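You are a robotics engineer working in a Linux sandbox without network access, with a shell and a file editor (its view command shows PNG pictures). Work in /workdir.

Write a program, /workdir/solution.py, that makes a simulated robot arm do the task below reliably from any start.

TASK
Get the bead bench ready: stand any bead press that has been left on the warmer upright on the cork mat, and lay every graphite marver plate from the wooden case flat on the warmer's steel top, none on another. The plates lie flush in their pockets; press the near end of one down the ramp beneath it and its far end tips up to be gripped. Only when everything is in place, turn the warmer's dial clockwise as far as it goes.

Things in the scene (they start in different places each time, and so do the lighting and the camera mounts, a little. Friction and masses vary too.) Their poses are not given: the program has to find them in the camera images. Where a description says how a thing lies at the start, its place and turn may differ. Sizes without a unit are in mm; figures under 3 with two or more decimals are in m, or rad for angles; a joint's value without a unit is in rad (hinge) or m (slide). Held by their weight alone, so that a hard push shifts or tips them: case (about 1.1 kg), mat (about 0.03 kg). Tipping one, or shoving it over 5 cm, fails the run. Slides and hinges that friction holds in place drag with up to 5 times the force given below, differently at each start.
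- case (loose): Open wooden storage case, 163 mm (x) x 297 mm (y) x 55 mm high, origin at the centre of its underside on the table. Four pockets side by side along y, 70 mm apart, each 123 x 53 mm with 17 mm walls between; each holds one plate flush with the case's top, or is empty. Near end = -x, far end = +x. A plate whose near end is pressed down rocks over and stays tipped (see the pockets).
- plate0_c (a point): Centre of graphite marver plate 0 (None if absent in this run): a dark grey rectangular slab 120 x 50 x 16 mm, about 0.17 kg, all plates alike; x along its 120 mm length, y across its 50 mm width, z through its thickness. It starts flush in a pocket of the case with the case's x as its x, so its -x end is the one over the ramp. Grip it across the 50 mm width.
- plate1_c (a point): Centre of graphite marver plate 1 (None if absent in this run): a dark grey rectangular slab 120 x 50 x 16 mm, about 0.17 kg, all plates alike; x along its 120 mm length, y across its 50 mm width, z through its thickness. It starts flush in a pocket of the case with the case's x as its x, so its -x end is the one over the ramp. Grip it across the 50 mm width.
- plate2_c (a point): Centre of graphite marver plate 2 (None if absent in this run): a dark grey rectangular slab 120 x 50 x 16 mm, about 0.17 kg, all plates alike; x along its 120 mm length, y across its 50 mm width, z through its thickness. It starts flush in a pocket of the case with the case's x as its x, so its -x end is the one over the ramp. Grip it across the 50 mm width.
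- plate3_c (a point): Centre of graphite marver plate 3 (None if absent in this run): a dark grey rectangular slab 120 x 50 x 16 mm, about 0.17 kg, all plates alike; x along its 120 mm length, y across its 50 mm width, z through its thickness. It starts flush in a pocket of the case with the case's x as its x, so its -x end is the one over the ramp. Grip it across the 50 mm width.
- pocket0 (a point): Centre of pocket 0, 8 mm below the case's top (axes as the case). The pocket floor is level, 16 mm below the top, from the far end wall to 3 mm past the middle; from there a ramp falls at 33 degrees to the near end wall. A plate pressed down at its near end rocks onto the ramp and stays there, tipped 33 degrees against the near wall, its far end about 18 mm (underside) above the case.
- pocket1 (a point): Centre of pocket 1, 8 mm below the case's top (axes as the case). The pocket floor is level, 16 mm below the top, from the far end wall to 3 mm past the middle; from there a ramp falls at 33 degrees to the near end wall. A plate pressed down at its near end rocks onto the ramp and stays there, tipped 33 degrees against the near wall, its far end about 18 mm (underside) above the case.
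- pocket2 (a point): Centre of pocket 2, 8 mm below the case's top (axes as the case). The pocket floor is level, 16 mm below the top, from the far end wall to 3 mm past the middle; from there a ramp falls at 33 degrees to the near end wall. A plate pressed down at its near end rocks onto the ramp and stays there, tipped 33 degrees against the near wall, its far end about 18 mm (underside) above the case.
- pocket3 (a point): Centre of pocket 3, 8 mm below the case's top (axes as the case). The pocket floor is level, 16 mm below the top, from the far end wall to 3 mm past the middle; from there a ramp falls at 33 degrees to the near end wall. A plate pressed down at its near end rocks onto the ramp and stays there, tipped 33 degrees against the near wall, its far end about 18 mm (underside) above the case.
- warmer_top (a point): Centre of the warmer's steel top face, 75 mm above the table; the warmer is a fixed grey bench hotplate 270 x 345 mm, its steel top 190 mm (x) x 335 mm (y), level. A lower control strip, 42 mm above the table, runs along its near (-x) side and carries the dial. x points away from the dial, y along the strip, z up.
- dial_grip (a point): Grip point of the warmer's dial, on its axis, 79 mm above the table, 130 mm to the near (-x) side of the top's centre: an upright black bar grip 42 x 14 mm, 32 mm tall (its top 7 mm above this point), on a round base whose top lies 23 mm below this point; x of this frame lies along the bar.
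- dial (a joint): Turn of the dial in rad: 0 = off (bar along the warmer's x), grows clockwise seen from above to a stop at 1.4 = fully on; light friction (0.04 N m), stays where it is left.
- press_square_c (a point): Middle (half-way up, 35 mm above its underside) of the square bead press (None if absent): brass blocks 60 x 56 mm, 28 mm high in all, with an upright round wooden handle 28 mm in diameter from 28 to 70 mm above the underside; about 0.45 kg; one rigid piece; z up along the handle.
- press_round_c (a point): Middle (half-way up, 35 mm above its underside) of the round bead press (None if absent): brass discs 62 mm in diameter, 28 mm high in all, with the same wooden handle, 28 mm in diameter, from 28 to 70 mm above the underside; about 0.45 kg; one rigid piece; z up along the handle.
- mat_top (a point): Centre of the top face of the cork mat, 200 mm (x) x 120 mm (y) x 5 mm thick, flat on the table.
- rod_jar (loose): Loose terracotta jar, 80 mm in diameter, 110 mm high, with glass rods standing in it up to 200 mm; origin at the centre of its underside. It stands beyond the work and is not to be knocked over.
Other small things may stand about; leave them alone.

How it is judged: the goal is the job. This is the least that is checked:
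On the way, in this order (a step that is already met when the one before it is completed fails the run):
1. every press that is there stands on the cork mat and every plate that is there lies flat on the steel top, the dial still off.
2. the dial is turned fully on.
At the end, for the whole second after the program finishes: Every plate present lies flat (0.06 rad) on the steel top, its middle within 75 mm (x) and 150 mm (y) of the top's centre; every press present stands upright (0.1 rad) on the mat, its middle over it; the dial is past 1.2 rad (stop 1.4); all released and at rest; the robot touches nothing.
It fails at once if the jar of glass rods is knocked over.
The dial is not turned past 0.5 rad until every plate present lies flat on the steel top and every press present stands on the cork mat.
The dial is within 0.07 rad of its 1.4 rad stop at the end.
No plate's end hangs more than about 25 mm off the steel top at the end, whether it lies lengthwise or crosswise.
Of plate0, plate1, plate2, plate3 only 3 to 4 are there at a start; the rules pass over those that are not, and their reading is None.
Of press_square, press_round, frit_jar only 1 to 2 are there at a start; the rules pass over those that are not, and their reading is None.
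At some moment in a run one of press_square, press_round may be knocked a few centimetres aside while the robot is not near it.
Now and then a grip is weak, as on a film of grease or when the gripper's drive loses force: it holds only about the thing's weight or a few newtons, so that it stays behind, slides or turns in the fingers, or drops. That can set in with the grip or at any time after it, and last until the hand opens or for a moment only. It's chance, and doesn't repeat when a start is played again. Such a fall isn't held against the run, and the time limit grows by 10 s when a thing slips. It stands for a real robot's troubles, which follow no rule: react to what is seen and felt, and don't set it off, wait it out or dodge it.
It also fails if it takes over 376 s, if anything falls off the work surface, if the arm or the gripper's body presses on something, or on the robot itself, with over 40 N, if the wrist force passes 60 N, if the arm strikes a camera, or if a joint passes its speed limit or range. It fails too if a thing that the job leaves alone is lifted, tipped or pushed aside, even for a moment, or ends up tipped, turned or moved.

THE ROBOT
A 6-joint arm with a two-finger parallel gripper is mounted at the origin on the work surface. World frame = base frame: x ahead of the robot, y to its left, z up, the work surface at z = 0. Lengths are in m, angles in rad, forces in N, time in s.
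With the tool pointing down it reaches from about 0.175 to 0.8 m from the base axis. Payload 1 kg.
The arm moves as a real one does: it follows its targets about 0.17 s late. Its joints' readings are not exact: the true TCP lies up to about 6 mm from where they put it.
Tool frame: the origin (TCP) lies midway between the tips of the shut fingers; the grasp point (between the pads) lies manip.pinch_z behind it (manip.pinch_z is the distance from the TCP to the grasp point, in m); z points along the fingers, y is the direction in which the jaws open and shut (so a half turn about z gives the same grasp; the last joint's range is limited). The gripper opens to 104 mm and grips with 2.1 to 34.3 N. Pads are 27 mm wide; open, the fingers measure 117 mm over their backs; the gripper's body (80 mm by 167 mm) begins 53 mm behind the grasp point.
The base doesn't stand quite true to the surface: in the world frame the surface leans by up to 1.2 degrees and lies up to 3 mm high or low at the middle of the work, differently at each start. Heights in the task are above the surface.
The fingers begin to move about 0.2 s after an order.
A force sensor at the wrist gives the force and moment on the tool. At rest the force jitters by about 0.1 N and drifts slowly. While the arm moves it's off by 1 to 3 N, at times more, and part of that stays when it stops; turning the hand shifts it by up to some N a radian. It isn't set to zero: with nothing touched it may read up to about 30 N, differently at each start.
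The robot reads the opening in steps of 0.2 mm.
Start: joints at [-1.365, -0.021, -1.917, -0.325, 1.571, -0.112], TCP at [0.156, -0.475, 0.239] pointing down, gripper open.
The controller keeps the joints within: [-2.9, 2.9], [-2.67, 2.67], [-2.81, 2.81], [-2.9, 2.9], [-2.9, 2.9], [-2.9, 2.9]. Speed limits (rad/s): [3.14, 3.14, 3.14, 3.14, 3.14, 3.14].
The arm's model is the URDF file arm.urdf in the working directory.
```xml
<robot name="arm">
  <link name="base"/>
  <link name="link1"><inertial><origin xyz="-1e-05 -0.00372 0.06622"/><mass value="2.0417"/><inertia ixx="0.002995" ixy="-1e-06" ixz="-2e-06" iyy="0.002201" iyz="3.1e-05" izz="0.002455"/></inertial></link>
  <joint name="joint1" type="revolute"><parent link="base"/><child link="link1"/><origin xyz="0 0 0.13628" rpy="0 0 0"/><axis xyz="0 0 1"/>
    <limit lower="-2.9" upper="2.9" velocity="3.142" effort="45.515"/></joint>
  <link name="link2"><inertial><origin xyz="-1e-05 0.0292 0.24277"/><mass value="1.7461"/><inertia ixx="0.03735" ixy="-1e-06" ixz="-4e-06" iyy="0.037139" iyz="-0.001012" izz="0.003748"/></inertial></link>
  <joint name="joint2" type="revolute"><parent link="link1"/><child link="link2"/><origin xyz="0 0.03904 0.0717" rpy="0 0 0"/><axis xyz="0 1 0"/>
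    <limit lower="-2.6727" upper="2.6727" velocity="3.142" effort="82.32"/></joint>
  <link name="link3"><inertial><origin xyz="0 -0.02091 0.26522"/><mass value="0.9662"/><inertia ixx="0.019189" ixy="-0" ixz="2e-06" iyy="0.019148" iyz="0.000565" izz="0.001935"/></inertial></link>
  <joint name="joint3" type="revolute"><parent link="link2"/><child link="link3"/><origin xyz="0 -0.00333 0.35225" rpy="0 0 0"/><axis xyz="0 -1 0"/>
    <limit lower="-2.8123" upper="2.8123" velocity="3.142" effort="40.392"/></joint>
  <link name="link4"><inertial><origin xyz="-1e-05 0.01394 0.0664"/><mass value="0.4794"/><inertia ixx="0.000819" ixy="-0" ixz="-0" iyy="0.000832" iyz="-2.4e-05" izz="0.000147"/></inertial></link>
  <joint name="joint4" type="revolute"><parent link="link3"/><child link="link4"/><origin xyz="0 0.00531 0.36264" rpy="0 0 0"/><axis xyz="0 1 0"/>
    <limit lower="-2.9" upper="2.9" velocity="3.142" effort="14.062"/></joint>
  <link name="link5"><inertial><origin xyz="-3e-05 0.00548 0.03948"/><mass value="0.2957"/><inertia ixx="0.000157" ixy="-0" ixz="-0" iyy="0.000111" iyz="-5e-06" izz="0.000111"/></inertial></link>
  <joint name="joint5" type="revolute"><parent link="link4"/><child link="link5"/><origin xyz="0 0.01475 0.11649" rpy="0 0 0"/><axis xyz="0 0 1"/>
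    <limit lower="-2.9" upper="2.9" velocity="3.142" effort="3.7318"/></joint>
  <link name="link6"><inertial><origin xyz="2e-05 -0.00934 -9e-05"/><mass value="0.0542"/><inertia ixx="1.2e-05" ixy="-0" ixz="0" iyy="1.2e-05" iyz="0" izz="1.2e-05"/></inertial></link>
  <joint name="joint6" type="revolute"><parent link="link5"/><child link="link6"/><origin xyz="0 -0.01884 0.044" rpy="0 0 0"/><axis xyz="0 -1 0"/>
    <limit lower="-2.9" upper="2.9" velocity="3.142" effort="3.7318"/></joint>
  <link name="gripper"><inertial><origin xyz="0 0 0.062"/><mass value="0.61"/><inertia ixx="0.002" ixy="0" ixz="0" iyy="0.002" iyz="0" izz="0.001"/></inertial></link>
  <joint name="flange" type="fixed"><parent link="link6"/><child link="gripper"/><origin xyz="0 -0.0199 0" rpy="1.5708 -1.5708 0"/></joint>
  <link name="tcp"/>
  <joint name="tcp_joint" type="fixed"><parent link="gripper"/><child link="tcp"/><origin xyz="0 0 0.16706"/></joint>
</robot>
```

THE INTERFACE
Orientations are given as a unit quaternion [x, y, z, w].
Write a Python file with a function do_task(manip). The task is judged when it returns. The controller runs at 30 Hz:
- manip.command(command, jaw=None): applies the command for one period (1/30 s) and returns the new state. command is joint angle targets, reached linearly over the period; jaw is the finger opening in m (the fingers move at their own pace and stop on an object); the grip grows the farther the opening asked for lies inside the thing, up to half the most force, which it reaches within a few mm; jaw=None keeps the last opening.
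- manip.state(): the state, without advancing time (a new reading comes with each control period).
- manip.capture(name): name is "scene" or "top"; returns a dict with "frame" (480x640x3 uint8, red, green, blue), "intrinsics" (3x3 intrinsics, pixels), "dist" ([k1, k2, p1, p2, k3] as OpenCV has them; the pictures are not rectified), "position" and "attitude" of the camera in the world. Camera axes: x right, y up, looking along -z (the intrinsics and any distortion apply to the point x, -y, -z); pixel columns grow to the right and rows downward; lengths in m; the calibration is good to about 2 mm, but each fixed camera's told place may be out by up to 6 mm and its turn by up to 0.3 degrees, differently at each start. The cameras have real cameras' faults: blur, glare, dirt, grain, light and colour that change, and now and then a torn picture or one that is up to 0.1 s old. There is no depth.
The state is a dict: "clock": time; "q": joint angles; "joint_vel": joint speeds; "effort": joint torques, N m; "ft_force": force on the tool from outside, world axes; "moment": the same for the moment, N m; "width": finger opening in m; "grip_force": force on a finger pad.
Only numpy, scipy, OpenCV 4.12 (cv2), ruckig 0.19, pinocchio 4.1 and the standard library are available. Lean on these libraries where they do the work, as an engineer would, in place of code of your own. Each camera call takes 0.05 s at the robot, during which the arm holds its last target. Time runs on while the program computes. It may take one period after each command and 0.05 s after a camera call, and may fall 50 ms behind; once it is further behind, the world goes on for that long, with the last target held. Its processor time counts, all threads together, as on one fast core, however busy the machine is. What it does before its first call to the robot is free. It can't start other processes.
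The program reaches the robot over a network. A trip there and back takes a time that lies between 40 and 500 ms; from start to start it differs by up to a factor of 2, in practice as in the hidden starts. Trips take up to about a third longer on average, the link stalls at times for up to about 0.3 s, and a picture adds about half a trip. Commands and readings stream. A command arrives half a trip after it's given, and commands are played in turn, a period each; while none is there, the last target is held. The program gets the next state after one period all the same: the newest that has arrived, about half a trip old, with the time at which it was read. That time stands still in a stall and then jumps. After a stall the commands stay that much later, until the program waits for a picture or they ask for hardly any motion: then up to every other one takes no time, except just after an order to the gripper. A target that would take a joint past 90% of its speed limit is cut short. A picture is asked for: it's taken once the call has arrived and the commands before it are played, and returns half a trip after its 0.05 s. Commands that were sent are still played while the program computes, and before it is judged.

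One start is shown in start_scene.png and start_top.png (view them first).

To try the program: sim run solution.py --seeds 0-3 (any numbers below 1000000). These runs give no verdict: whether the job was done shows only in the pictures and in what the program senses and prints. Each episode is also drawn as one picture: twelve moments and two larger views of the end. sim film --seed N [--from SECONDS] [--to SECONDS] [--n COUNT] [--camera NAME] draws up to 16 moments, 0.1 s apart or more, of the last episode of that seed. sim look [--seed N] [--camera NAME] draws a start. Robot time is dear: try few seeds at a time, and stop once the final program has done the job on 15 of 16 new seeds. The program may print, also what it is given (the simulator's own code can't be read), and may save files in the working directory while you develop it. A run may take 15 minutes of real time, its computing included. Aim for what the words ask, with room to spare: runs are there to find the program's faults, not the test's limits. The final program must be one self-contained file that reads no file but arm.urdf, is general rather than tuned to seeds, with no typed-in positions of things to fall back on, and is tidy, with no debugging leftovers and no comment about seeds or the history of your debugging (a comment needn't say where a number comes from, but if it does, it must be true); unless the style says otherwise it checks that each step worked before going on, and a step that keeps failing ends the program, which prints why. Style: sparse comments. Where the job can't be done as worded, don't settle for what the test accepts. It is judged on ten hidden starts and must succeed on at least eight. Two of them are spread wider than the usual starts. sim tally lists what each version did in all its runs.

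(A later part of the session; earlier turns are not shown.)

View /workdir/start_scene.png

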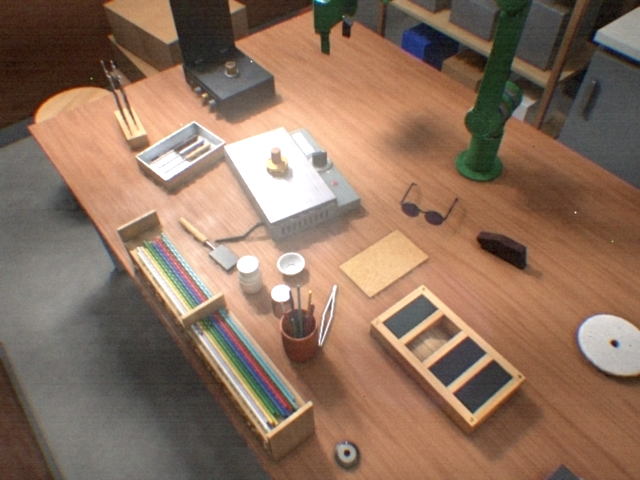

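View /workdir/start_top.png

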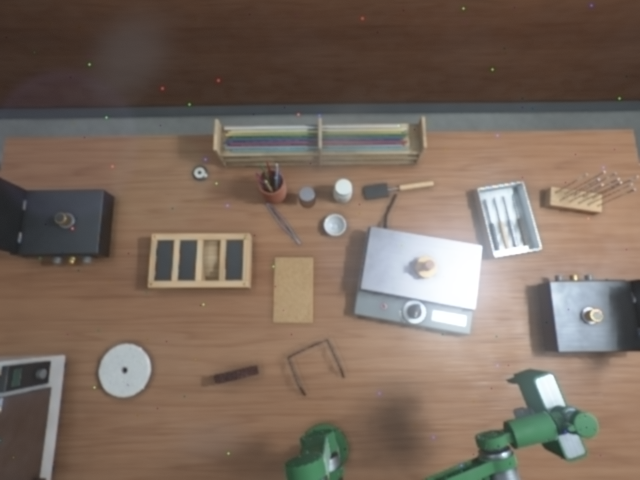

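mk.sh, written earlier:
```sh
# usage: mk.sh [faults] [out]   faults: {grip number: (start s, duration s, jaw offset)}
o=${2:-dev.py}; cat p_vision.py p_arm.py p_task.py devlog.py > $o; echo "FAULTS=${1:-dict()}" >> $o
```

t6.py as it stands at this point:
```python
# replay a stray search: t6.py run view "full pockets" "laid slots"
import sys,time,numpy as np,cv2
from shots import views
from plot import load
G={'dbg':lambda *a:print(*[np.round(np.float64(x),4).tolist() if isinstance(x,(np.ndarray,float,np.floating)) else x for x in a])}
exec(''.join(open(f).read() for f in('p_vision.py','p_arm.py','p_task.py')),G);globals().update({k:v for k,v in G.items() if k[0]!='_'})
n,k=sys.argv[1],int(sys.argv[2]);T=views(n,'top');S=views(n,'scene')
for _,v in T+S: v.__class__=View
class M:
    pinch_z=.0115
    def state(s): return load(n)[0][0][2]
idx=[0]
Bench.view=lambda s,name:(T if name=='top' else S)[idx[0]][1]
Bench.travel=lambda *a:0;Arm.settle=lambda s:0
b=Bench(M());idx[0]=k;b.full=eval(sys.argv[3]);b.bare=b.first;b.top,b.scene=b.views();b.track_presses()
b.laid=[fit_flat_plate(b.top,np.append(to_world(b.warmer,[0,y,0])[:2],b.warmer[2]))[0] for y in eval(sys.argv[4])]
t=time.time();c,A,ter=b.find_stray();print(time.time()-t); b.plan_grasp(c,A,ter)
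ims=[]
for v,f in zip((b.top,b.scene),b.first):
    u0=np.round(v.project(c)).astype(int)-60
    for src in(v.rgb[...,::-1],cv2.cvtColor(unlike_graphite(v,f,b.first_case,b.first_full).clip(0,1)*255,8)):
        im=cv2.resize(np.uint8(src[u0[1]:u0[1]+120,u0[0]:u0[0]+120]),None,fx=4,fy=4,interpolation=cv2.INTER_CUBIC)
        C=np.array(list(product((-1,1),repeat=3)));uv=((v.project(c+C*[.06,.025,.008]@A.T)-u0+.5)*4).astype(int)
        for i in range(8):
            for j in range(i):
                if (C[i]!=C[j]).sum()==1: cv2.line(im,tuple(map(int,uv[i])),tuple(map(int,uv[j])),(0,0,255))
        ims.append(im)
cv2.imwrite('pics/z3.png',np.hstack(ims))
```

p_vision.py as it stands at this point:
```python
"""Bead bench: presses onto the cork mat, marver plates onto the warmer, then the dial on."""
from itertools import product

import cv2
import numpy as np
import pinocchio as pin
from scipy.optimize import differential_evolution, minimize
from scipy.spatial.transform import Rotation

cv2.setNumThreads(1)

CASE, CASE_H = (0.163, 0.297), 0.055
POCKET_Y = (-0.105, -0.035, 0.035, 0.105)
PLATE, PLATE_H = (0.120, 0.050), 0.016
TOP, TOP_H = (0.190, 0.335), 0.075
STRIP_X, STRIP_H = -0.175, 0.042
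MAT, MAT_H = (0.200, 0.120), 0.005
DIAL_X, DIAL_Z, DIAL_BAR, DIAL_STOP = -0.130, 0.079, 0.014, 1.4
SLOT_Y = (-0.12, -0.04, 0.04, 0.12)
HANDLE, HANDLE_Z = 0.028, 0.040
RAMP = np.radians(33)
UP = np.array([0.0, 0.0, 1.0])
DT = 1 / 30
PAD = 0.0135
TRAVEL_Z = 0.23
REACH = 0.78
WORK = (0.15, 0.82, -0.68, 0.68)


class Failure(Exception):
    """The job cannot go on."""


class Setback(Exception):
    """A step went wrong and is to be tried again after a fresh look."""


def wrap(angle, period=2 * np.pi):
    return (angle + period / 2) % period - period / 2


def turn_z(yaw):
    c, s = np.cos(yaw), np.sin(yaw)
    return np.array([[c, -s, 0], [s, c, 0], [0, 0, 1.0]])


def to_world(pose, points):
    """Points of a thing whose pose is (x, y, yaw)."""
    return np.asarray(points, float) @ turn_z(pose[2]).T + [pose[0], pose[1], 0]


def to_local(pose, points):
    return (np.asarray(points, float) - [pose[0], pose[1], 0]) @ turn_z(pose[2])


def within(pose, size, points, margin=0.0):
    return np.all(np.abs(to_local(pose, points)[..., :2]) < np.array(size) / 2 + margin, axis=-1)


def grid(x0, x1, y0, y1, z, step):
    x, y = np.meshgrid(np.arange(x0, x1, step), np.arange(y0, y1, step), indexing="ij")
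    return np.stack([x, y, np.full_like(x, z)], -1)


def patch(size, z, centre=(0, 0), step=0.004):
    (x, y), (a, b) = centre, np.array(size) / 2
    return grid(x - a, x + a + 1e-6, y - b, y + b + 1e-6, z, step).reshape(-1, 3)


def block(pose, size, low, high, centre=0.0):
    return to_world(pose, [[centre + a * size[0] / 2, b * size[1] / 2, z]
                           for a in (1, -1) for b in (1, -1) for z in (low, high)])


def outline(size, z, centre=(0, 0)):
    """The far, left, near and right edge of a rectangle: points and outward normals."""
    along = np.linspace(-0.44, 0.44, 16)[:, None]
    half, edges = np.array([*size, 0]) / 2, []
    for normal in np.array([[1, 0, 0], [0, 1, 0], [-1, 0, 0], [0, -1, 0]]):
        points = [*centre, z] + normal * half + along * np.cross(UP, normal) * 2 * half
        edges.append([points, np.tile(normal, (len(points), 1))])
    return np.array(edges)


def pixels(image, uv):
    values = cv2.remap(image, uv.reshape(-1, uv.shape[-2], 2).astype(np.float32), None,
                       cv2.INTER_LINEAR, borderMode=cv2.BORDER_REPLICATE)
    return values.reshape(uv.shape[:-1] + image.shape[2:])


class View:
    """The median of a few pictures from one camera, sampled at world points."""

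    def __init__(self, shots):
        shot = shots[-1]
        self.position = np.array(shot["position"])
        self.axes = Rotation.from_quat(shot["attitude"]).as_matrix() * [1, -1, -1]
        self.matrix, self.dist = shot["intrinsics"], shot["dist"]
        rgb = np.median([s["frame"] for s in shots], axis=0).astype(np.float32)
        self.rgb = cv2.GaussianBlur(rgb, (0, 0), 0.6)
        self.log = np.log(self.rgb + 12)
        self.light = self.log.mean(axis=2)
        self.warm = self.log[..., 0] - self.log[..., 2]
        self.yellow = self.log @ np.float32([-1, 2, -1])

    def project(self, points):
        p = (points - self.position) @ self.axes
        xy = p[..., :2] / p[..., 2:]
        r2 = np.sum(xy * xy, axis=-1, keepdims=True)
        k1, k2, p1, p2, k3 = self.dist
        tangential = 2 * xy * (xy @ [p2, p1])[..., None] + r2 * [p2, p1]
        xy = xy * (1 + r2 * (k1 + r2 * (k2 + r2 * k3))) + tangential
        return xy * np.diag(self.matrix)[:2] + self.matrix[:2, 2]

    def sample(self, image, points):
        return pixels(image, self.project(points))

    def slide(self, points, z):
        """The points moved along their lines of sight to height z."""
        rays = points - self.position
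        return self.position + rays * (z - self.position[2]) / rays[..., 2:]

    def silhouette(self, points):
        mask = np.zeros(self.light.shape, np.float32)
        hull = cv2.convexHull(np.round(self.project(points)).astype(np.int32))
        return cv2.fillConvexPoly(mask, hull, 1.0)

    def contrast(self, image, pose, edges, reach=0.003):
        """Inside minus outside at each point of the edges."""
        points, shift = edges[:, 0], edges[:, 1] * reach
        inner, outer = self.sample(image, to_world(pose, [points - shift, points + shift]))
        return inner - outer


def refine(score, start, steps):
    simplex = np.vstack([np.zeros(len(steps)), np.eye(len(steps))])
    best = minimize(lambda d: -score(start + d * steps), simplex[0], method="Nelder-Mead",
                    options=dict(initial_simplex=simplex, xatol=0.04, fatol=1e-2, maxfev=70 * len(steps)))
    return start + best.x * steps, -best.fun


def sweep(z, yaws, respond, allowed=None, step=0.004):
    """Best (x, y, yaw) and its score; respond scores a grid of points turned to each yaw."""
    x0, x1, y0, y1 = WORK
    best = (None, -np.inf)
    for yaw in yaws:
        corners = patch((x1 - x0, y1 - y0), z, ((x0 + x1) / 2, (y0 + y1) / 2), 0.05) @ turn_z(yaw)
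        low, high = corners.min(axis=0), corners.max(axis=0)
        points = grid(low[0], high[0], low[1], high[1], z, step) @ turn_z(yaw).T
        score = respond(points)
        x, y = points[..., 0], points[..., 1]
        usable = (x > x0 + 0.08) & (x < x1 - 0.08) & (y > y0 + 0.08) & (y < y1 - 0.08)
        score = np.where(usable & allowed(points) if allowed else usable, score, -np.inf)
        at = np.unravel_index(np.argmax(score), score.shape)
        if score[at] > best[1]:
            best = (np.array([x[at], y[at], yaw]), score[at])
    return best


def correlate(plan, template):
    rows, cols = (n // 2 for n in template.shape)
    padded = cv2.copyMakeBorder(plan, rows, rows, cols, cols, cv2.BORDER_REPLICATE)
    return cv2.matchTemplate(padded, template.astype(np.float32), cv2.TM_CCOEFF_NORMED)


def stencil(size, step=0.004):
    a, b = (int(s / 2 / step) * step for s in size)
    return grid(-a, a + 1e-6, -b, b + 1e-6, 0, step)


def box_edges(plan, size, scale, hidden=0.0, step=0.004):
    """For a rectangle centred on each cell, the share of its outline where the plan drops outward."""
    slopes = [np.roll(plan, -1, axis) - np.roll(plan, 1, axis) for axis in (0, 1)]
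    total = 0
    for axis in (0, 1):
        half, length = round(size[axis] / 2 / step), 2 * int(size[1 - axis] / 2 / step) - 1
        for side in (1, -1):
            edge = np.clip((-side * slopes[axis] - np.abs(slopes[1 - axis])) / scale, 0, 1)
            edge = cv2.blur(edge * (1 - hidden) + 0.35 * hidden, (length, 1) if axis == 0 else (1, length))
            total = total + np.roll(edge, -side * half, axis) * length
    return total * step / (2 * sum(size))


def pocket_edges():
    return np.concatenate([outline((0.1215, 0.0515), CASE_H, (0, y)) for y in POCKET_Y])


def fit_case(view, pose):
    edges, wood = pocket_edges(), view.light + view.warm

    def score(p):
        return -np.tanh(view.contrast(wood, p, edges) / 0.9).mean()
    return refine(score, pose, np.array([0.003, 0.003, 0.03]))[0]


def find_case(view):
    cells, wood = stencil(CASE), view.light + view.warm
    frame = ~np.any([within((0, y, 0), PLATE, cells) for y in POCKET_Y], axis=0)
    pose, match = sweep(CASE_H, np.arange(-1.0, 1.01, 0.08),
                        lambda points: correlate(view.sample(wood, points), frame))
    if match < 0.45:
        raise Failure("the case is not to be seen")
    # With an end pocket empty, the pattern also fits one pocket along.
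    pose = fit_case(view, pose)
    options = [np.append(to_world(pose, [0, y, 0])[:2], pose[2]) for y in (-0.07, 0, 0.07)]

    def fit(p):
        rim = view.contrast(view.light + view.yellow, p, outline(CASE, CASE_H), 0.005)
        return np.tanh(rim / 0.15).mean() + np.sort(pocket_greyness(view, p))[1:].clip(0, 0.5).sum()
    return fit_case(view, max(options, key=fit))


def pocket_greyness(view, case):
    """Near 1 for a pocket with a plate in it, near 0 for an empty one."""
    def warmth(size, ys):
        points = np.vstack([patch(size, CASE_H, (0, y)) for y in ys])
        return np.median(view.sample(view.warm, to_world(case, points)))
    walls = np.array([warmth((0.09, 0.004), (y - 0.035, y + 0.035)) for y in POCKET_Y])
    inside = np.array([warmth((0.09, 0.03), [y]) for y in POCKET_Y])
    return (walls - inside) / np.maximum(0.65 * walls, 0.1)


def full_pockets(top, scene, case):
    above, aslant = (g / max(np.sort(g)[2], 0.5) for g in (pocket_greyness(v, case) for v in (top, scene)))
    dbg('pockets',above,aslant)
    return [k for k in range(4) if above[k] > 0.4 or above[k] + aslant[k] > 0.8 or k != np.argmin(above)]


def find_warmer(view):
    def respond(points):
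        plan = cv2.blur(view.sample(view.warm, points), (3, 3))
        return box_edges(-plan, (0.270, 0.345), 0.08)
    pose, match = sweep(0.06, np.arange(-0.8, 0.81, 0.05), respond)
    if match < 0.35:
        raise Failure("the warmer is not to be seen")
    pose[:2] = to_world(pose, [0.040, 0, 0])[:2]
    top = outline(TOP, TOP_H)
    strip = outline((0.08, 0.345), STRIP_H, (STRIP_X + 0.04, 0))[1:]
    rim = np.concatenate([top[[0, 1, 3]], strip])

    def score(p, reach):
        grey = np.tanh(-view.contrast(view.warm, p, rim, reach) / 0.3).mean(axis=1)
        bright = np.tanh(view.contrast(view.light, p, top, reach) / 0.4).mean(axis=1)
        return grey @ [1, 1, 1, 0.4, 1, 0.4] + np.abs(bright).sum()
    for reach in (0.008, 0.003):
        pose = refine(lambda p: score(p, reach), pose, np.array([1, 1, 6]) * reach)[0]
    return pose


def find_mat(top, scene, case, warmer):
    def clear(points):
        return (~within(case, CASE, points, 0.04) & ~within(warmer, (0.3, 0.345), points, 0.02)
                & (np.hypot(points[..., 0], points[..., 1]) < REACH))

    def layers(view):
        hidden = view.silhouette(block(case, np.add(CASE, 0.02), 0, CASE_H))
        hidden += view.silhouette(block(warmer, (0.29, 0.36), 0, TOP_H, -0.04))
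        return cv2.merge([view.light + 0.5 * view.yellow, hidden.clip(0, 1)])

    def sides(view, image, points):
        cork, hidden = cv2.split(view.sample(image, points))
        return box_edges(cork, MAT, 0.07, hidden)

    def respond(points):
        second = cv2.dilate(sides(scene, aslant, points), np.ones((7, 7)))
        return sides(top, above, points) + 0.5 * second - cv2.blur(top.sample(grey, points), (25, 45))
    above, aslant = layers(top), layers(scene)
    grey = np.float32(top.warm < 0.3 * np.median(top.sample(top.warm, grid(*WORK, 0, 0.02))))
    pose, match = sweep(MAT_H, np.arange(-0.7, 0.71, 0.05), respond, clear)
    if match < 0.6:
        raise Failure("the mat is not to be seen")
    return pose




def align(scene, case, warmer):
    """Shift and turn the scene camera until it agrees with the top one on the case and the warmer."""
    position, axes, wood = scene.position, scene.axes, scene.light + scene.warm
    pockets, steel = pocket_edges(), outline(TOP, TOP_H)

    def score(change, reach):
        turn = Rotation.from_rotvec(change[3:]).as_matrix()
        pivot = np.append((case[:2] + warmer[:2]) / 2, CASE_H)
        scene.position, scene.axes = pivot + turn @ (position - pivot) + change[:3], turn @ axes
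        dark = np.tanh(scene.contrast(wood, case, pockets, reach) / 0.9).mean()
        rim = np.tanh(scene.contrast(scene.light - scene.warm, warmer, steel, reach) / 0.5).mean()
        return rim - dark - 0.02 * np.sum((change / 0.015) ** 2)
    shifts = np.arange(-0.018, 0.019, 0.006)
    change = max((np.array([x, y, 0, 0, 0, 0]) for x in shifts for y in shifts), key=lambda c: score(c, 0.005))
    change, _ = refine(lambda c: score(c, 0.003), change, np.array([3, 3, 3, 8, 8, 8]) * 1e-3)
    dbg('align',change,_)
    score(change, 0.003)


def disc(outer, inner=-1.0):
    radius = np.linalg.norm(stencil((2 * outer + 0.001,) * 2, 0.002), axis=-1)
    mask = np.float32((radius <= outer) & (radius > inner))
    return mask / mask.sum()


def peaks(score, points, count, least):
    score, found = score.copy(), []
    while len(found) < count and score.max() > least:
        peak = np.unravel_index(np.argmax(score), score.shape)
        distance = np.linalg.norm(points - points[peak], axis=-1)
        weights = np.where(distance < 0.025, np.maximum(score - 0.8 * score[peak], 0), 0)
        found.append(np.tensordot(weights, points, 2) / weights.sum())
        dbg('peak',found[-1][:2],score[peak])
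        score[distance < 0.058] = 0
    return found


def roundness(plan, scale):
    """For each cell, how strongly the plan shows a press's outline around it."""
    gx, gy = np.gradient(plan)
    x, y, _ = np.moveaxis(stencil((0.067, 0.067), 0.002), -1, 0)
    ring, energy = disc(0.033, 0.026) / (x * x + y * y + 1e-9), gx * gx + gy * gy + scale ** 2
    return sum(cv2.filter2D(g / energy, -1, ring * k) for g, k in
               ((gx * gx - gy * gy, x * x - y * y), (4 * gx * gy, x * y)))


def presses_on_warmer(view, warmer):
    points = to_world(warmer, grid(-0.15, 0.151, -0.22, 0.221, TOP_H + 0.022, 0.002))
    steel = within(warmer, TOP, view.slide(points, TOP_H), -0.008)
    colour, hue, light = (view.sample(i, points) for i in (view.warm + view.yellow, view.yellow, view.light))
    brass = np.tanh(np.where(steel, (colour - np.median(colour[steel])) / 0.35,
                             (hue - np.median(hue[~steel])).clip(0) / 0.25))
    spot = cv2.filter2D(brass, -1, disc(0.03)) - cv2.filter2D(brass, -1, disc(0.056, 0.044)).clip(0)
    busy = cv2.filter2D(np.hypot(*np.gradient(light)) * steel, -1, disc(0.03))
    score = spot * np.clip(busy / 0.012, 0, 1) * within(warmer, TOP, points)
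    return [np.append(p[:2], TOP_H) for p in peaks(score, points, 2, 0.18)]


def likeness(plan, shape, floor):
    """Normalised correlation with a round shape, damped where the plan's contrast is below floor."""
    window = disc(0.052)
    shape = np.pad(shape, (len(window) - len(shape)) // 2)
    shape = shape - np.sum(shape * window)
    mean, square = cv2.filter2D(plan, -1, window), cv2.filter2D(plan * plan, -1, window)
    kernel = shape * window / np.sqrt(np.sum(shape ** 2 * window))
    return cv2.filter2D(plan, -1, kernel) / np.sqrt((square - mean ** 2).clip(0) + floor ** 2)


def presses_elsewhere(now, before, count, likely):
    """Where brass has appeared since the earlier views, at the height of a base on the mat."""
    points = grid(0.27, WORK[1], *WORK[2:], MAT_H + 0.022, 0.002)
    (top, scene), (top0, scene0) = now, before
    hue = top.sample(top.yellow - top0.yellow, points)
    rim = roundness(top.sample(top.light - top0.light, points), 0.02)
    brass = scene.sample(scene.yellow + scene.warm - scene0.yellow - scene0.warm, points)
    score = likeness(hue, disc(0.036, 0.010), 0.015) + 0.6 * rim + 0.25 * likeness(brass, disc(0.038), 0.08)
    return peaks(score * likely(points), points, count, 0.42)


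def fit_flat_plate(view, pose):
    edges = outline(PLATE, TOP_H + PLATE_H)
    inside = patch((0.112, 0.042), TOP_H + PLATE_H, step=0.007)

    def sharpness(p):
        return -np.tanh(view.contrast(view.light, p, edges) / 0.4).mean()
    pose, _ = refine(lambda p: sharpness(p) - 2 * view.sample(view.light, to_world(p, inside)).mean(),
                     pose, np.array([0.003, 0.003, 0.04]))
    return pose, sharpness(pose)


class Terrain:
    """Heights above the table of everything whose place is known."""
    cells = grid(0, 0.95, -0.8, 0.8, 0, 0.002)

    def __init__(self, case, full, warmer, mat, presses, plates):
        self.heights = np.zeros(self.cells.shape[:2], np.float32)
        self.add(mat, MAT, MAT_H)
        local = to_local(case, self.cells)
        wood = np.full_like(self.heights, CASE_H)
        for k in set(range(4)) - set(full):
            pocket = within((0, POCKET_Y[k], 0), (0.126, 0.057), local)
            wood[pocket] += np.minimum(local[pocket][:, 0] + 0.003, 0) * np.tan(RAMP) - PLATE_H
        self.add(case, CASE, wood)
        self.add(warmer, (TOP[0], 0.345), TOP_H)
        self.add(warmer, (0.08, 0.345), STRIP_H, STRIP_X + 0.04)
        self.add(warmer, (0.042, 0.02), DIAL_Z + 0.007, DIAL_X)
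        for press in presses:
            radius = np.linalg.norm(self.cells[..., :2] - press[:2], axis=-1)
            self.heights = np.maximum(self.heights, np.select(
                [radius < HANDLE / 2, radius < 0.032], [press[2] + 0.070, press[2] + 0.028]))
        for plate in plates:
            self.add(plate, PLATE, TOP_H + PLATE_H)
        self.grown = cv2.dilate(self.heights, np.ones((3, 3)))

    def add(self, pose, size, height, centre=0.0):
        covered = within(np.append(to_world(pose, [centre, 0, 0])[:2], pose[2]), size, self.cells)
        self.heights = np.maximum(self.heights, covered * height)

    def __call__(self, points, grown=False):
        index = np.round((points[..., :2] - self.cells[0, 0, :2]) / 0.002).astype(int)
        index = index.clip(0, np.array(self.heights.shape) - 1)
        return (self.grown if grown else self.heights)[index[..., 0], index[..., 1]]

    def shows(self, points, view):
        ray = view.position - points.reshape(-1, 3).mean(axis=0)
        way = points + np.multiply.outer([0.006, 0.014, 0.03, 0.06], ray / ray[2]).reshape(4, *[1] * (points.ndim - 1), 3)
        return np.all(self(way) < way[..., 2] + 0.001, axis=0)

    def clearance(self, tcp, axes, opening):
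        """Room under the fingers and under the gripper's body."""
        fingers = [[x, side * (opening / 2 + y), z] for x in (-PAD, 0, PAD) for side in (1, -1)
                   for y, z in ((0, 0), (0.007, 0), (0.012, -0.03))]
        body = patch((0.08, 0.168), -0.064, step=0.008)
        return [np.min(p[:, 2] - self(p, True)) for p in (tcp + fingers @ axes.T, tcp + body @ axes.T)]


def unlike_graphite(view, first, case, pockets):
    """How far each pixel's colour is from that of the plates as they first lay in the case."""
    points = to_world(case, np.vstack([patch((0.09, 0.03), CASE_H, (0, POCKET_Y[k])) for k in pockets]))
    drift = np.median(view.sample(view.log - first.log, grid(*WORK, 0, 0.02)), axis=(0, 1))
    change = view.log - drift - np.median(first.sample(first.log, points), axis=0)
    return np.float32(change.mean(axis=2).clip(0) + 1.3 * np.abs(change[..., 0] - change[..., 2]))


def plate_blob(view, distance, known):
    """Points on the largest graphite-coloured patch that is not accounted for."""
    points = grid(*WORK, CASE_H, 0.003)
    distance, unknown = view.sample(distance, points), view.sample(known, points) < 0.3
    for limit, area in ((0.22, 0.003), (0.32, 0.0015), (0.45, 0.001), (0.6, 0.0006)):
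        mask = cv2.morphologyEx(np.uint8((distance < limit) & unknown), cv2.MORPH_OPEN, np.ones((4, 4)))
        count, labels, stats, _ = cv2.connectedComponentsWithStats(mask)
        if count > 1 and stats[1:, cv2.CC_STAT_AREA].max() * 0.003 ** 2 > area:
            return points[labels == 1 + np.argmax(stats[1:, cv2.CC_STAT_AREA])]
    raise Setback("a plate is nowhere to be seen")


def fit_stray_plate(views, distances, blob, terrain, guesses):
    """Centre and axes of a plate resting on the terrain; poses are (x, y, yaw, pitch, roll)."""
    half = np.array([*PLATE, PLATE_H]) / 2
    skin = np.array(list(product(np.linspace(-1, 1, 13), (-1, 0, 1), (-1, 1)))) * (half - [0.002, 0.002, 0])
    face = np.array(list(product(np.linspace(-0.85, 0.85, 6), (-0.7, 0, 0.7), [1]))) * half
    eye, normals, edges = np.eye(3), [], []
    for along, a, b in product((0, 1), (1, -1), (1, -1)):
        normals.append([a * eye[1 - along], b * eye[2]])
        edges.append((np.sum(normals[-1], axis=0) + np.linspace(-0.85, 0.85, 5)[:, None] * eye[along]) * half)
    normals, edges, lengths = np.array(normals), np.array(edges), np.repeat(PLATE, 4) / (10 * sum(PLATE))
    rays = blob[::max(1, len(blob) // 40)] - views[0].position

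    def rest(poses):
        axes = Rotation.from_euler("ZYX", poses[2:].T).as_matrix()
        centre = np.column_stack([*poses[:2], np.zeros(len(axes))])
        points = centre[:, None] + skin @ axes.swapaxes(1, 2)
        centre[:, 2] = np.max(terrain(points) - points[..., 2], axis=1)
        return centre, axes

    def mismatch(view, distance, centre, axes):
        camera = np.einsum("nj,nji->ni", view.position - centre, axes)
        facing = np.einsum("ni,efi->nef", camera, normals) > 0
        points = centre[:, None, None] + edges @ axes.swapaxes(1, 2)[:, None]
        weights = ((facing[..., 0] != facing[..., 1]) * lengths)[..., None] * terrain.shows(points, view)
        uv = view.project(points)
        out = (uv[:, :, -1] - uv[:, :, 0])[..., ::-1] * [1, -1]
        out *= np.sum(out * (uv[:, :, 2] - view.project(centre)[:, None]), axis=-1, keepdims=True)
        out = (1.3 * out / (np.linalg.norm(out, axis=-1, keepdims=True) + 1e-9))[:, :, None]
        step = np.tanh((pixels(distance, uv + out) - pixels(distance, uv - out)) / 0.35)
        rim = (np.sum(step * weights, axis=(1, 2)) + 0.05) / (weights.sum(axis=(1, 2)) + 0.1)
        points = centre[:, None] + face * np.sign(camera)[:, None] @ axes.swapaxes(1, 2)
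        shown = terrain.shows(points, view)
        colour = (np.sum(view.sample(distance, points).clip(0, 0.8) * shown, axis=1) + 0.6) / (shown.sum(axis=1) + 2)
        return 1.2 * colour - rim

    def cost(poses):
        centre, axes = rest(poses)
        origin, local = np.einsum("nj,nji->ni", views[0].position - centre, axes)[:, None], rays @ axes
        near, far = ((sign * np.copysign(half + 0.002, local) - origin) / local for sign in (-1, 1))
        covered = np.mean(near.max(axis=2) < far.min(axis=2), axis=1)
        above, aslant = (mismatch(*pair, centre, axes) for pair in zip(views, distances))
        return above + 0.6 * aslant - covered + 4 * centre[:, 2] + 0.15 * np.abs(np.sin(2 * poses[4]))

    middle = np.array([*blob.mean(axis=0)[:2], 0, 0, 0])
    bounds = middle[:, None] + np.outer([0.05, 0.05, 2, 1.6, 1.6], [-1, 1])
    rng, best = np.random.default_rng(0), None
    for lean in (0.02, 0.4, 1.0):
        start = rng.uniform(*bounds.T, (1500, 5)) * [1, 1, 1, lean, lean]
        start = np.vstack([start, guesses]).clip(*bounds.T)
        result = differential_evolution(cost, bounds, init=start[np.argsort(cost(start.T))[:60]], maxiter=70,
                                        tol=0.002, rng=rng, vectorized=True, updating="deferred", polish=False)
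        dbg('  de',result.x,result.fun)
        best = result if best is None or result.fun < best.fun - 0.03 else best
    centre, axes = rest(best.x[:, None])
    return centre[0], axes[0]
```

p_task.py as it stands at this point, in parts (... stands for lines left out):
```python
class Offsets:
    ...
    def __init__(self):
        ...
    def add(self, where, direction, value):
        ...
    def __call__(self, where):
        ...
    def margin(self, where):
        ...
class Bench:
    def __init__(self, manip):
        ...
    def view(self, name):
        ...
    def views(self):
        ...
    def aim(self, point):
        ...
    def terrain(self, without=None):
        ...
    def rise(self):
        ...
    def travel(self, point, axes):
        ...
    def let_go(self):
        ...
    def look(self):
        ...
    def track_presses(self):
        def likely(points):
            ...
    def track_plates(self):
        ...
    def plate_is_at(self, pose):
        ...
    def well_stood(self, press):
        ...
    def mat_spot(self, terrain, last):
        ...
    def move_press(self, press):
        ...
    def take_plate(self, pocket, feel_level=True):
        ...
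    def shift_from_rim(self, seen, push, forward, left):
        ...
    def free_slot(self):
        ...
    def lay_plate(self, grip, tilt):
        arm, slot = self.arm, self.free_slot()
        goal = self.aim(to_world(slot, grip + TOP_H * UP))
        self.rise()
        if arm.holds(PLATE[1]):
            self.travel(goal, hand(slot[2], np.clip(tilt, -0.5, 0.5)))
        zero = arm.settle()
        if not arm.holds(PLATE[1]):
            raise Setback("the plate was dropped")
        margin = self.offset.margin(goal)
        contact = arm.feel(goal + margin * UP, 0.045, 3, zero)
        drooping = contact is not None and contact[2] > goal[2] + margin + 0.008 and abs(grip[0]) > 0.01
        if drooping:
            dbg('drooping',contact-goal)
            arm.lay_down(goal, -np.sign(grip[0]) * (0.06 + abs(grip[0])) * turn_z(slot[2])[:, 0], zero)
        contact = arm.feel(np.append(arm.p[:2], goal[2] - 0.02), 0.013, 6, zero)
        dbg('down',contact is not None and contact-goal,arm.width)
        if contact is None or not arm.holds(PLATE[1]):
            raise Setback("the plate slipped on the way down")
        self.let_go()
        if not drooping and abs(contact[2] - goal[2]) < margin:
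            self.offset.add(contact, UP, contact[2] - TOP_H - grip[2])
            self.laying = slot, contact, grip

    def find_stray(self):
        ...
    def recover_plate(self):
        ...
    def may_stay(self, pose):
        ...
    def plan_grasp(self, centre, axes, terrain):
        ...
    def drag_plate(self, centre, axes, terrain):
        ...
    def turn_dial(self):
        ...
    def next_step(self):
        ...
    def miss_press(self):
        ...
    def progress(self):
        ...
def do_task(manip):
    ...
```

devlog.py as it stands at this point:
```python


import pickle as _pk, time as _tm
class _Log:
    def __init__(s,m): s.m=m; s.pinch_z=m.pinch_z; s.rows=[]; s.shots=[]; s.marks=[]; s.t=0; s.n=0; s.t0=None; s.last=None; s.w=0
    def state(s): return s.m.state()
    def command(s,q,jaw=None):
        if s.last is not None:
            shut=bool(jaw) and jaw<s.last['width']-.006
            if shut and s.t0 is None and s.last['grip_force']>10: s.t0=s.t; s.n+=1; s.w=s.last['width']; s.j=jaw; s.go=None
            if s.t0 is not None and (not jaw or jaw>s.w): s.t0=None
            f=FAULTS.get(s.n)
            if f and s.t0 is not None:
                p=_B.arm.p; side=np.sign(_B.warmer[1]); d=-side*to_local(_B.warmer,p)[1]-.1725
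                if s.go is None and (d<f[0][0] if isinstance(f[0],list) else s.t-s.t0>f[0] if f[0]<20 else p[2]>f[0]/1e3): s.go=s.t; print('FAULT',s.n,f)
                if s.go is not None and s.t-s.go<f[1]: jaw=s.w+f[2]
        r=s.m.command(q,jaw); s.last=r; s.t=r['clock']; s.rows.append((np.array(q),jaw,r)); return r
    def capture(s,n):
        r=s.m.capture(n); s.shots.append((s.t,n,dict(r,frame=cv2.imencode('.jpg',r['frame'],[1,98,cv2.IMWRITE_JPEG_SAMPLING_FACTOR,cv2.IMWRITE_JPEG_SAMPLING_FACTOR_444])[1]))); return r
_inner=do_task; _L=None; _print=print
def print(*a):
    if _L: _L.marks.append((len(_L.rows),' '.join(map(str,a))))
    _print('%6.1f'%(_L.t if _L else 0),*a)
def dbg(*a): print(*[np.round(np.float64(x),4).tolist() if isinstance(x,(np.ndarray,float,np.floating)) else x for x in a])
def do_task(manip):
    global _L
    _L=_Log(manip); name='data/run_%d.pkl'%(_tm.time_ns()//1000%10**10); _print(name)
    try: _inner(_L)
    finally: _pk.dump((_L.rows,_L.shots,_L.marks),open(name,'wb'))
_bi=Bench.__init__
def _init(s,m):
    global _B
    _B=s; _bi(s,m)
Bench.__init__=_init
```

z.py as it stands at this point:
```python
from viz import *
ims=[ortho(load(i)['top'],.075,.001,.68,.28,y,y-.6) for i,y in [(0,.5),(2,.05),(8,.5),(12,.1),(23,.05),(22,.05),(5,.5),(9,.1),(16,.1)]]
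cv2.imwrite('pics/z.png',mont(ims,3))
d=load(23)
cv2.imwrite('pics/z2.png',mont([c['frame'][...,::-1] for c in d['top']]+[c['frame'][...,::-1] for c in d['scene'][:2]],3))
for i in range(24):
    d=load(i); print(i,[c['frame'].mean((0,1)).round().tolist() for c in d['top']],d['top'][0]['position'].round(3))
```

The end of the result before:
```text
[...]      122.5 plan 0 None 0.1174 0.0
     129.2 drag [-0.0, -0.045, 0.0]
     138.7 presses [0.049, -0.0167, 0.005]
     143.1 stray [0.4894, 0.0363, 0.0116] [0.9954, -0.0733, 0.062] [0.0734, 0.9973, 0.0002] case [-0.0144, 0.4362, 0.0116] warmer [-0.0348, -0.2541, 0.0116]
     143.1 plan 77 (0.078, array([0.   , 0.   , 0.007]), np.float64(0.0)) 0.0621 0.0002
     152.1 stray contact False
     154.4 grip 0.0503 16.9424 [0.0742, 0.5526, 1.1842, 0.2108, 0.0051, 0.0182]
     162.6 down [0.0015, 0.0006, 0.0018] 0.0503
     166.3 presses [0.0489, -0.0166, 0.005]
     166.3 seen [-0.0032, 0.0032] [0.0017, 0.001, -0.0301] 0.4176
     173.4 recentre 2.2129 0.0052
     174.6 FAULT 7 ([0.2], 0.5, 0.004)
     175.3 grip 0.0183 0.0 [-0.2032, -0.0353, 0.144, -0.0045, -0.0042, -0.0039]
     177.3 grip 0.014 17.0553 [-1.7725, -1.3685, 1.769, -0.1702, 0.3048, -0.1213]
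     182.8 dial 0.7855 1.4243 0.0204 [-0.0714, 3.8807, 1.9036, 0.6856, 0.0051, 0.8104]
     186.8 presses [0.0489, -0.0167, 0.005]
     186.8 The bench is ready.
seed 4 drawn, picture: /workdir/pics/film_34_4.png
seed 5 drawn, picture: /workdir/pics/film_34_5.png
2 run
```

```bash
cd /workdir; python - <<'E'
s=open('p_vision.py').read()
s=s.replace('''    def mismatch(view''','''    def toppling(centre, axes, yaw):
        """How far the plate hangs clear of any support on one side of its middle."""
        arms = skin @ axes.swapaxes(1, 2)
        points = centre[:, None] + arms
        gaps = (points[..., 2] - terrain(points, True)).clip(0, 0.01)
        sides = [np.cos(yaw + a)[:, None] * arms[..., 0] + np.sin(yaw + a)[:, None] * arms[..., 1] > -0.002
                 for a in np.arange(4) * np.pi / 2]
        return np.max([np.where(side, gaps, 1).min(axis=1) for side in sides], axis=0)

    def mismatch(view''')
s=s.replace("        return above + 0.6 * aslant - covered + 4 * centre[:, 2] + 0.15 * np.abs(np.sin(2 * poses[4]))","""        unlikely = 4 * centre[:, 2] + 35 * toppling(centre, axes, poses[2]) + 0.15 * np.abs(np.sin(2 * poses[4]))
        return above + 0.6 * aslant - covered + unlikely""")
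open('p_vision.py','w').write(s)
s=open('p_task.py').read()
s=s.replace("abs(contact[2] - goal[2]) < margin:","abs(contact[2] - goal[2]) < margin + 0.004:")
open('p_task.py','w').write(s)
s=open('devlog.py').read()
s=s.replace("(d<f[0][0] if","((d<f[0][0] if len(f[0])==1 else d>f[0][0]) if")
s+='''_ns=Bench.next_step
def _next(s):
    r=_ns(s)
    return None if FAULTS.get('presses') and r and 'press' not in r[0] else r
Bench.next_step=_next
'''
open('devlog.py','w').write(s)
E
for a in "2234530654 5 [0] [.12,.04]" "2234530654 7 [0] [.12,.04]" "2234530654 9 [0] [.12,.04]" "2234530654 12 [] [.12,.04,-.04]" "1695526892 3 [0,1] []" "1695526892 5 [0,1] []" "1695526892 10 [0] [.12]" "2234530549 5 [] [.12,.04]"; do python t6.py $a | tail -6|cut -c1-200; cp pics/z3.png "pics/s_${a%% [*}.png"; done; python -c "
import cv2,glob,numpy as np
cv2.imwrite('pics/z.png',cv2.resize(np.vstack([cv2.imread(f) for f in sorted(glob.glob('pics/s_*'))]),None,fx=.5,fy=.5))"
sh mk.sh '{"presses":1,1:([.0,1],.5,.004)}'; sim run dev.py --seeds 6-8 | grep -v -e ' de ' -e align -e pockets
```

View /workdir/pics/z.png

```text
  de [0.457, 0.0806, -0.1237, -0.0575, 0.0101] -1.7154
  de [0.457, 0.0805, -0.1245, -0.0598, 0.0026] -1.7157
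  de [0.4574, 0.0808, -0.1295, -0.0636, 0.0272] -1.7109
stray [0.457, 0.0806, 0.0116] [0.9907, -0.1232, 0.0575] [0.1228, 0.9924, 0.0101] case [-0.148, 0.3689, 0.0116] warmer [-0.0378, -0.1975, 0.0116]
1.5147678852081299
plan 0 None 0.0575 0.0101
  de [0.4404, 0.0399, 0.0997, -0.0017, -0.1067] -1.6304
  de [0.4405, 0.0398, 0.0977, -0.0003, -0.1093] -1.6288
  de [0.4402, 0.0399, 0.0998, -0.0004, -0.1085] -1.6314
stray [0.4404, 0.0399, 0.0105] [0.995, 0.0996, 0.0017] [-0.0988, 0.9894, -0.1065] case [-0.1567, 0.3258, 0.0105] warmer [-0.0487, -0.24, 0.0105]
1.3735599517822266
plan 24 (0.078, array([0.   , 0.   , 0.007]), np.float64(0.0)) 0.0017 -0.1067
  de [0.5164, 0.2315, -0.1653, -0.0265, 0.0661] -1.1307
  de [0.517, 0.2309, -0.1656, -0.0269, -0.0676] -1.1385
  de [0.5166, 0.231, -0.1571, -0.0291, -0.0744] -1.1399
stray [0.5164, 0.2315, 0.086] [0.986, -0.1645, 0.0265] [0.1625, 0.9845, 0.066] case [-0.1176, 0.5282, 0.086] warmer [0.0008, -0.0399, 0.086]
1.2367985248565674
plan 208 (0.078, array([-0.   ,  0.   ,  0.003]), np.float64(0.0)) 0.0265 0.0661
  de [0.4677, 0.0139, 0.6553, 0.0013, -0.0005] -1.8874
  de [0.4674, 0.0143, 0.6484, -0.0003, 0.0011] -1.8863
  de [0.4677, 0.0139, 0.6552, 0.0011, -0.001] -1.8876
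stray [0.4677, 0.0139, 0.013] [0.7928, 0.6094, -0.0013] [-0.6094, 0.7928, -0.0005] case [-0.125, 0.3053, 0.013] warmer [-0.0182, -0.2622, 0.013]
1.1547205448150635
plan 24 (0.078, array([-0.044,  0.   ,  0.007]), np.float64(0.0)) -0.0013 -0.0005
  de [0.4448, -0.1982, -0.3083, -0.0009, 0.0075] -1.4049
  de [0.445, -0.1971, -0.3218, 0.0326, 0.001] -1.408
  de [0.4448, -0.1972, -0.3252, 0.0306, 0.0019] -1.4082
stray [0.4448, -0.1982, 0.0472] [0.9528, -0.3035, 0.0009] [0.3035, 0.9528, 0.0075] case [0.0015, 0.1044, 0.0472] warmer [-0.0449, -0.4778, 0.0472]
1.1498651504516602
plan 0 None 0.0009 0.0075
  de [0.447, -0.1968, -0.2905, -0.0005, 0.0218] -1.416
  de [0.4465, -0.1966, -0.313, 0.0237, -0.0005] -1.4165
  de [0.4472, -0.1953, -0.2064, -0.5968, -0.0014] -1.4321
stray [0.447, -0.1968, 0.0475] [0.9581, -0.2864, 0.0005] [0.2863, 0.9579, 0.0217] case [0.0033, 0.1064, 0.0475] warmer [-0.0427, -0.4763, 0.0475]
1.0365774631500244
plan 0 None 0.0005 0.0218
  de [0.4881, -0.5622, 1.2306, -0.0002, -0.0007] -1.7154
  de [0.4881, -0.5612, 1.2375, -0.0018, 0.0018] -1.7158
  de [0.4888, -0.5615, 1.2337, -0.0007, 0.0004] -1.7144
stray [0.4881, -0.5622, 0.008] [-0.3337, -0.9427, -0.0002] [0.9427, -0.3337, 0.0007] case [0.1479, -0.2317, 0.008] warmer [0.0151, -0.8394, 0.008]
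0.9998152256011963
plan 168 (0.078, array([0.   , 0.   , 0.003]), np.float64(0.0)) -0.0002 0.0007
  de [0.4892, 0.0866, -0.1094, 0.026, -0.0001] -1.4309
  de [0.4909, 0.092, -0.008, -0.1169, 0.0012] -1.4991
  de [0.4904, 0.092, -0.0068, -0.1167, 0.0004] -1.4994
stray [0.4909, 0.092, 0.0147] [0.9931, -0.0079, 0.1166] [0.0078, 1.0, 0.0012] case [-0.0125, 0.4932, 0.0147] warmer [-0.0323, -0.1985, 0.0147]
1.4701073169708252
plan 0 None 0.1169 0.0012
seed 6: ran (67.33 s, 2.9 s of it while the program computed)
  peaks (forces smoothed over 0.04 s; joint_speed as a share of its limit): {'wrist_N': 16.44, 'joint_speed': 0.4}
  printed:
    data/run_2825031833.pkl
       0.0 peak [0.5095, 0.268] 0.9323
       0.0 peak [0.5904, 0.3415] 0.9039
       0.0 [0.5892, -0.2357, 0.2458] [0.5379, 0.2815, -0.0675] [0.4422, 0.0263, -0.05] [0, 1, 2, 3]
      13.9 grip 0.0276 17.1492 [-0.4209, -0.075, 0.474, 0.0407, 0.0757, 0.0034]
      14.8 weight 4.5373
      16.0 FAULT 1 ([0.0, 1], 0.5, 0.004)
      17.4 moving a press: the press was dropped
      20.3 peak [0.5895, 0.3422] 0.8828
      20.3 peak [0.4783, 0.0599] 0.6552
      20.3 presses [0.1313, 0.3229, 0.075] [0.0344, 0.0354, 0.005]
      30.8 grip 0.0322 16.1204 [0.0702, 0.6363, 0.0899, 0.2066, -0.0165, 0.0057]
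      31.7 weight 5.7912
      36.5 press down [0.0013, 0.0001, 0.0018] 0.0308
      40.4 peak [0.6026, 0.3953] 0.8175
      40.4 peak [0.4833, 0.0457] 0.61
      40.4 presses [0.1418, 0.3766, 0.075] [0.0401, 0.0214, 0.005]
      51.2 grip 0.0276 17.1498 [0.0931, -0.1439, 0.4066, 0.0384, 0.0687, 0.0294]
      52.1 weight 5.0146
      59.7 press down [0.0011, -0.0001, -0.0004] 0.0276
      63.5 peak [0.4111, 0.0244] 0.847
      63.5 peak [0.4726, 0.0282] 0.5511
      63.5 presses [-0.031, -0.0034, 0.005] [0.0302, 0.0035, 0.005]
      63.5 The bench is ready.
seed 7: ran (85.33 s, 3.23 s of it while the program computed)
  peaks (forces smoothed over 0.04 s; joint_speed as a share of its limit): {'wrist_N': 5.22, 'joint_speed': 0.39}
  printed:
    data/run_2825116575.pkl
       0.0 peak [0.5557, 0.2785] 0.8281
       0.0 [0.4117, -0.3904, -0.1916] [0.5121, 0.2652, -0.1152] [0.522, -0.104, 0.0] [0, 1, 2, 3]
      12.8 grip 0.0276 17.1276 [-0.1812, -0.1266, 0.6864, 0.0993, 0.0653, 0.0077]
      13.7 weight 4.8424
      15.2 FAULT 1 ([0.0, 1], 0.5, 0.004)
      16.9 moving a press: the press was dropped
      19.8 peak [0.4482, 0.0267] 0.5483
      19.8 presses [-0.0738, 0.1307, 0.0]
      28.9 grip 0.0573 15.0496 [-0.0276, 0.6494, 0.735, 0.1034, 0.0527, -0.0107]
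      28.9 moving a press: the press was missed
      32.4 peak [0.4469, 0.0233] 0.5617
      32.4 presses [-0.0751, 0.1273, 0.0]
      41.2 grip 0.0571 15.0874 [-0.7038, 1.4027, 2.2164, 0.1927, 0.0467, 0.004]
      41.2 moving a press: the press was missed
      44.8 peak [0.4483, 0.0199] 0.5899
      44.8 presses [-0.0737, 0.1239, 0.0]
      53.7 grip 0.0573 15.119 [-0.708, 0.7916, 1.0455, 0.1089, 0.0789, -0.0001]
      53.7 moving a press: the press was missed
      57.3 peak [0.447, 0.0141] 0.5624
      57.3 presses [-0.075, 0.1181, 0.0]
      66.3 grip 0.0567 15.2839 [-0.0566, 0.6256, 2.413, 0.0555, 0.0104, -0.005]
      66.3 moving a press: the press was missed
      69.8 peak [0.4482, 0.0094] 0.5619
      69.8 presses [-0.0738, 0.1134, 0.0]
      78.7 grip 0.0571 15.1658 [-0.8143, 1.7059, 1.6001, 0.1699, 0.0606, 0.0086]
      78.7 moving a press: the press was missed
      82.3 peak [0.4493, 0.0063] 0.5813
      82.3 presses [-0.0727, 0.1103, 0.0]
      82.3 Stopped: moving a press keeps failing: the press was missed
seed 8: ran (70.6 s, 3.52 s of it while the program computed)
  peaks (forces smoothed over 0.04 s; joint_speed as a share of its limit): {'wrist_N': 16.98, 'joint_speed': 0.5}
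  printed:
    data/run_2825137401.pkl
       0.0 peak [0.4819, 0.1788] 0.8752
       0.0 [0.4588, -0.266, 0.216] [0.5164, 0.2778, 0.0031] [0.5319, 0.0115, 0.05] [0, 2, 3]
      12.5 grip 0.0276 17.1408 [-0.2528, 0.6079, 0.1902, 0.0573, 0.0389, 0.0011]
      13.3 weight 4.6858
      14.1 FAULT 1 ([0.0, 1], 0.5, 0.004)
      15.2 moving a press: the press was dropped
      18.1 peak [0.5166, 0.0723] 0.6143
      18.1 presses [-0.0122, 0.0615, 0.0]
      24.2 moving a press: the fingers struck the press
      27.7 peak [0.53, 0.0742] 0.6667
      27.7 presses [0.0012, 0.0628, 0.0]
      34.1 moving a press: the fingers struck the press
      37.5 peak [0.5396, 0.0781] 0.5896
      37.5 presses [0.011, 0.0662, 0.0]
      44.0 moving a press: the fingers struck the press
      47.5 peak [0.5473, 0.0798] 0.5815
      47.5 presses [0.0188, 0.0675, 0.0]
      53.8 moving a press: the fingers struck the press
      57.5 peak [0.5549, 0.0798] 0.575
      57.5 presses [0.0263, 0.0671, 0.0]
      64.0 moving a press: the fingers struck the press
      67.5 peak [0.5587, 0.0794] 0.5763
      67.5 presses [0.0302, 0.0665, 0.0]
      67.5 Stopped: moving a press keeps failing: the fingers struck the press
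seed 6 drawn, picture: /workdir/pics/film_37_6.png
seed 7 drawn, picture: /workdir/pics/film_37_7.png
seed 8 drawn, picture: /workdir/pics/film_37_8.png
3 run
```

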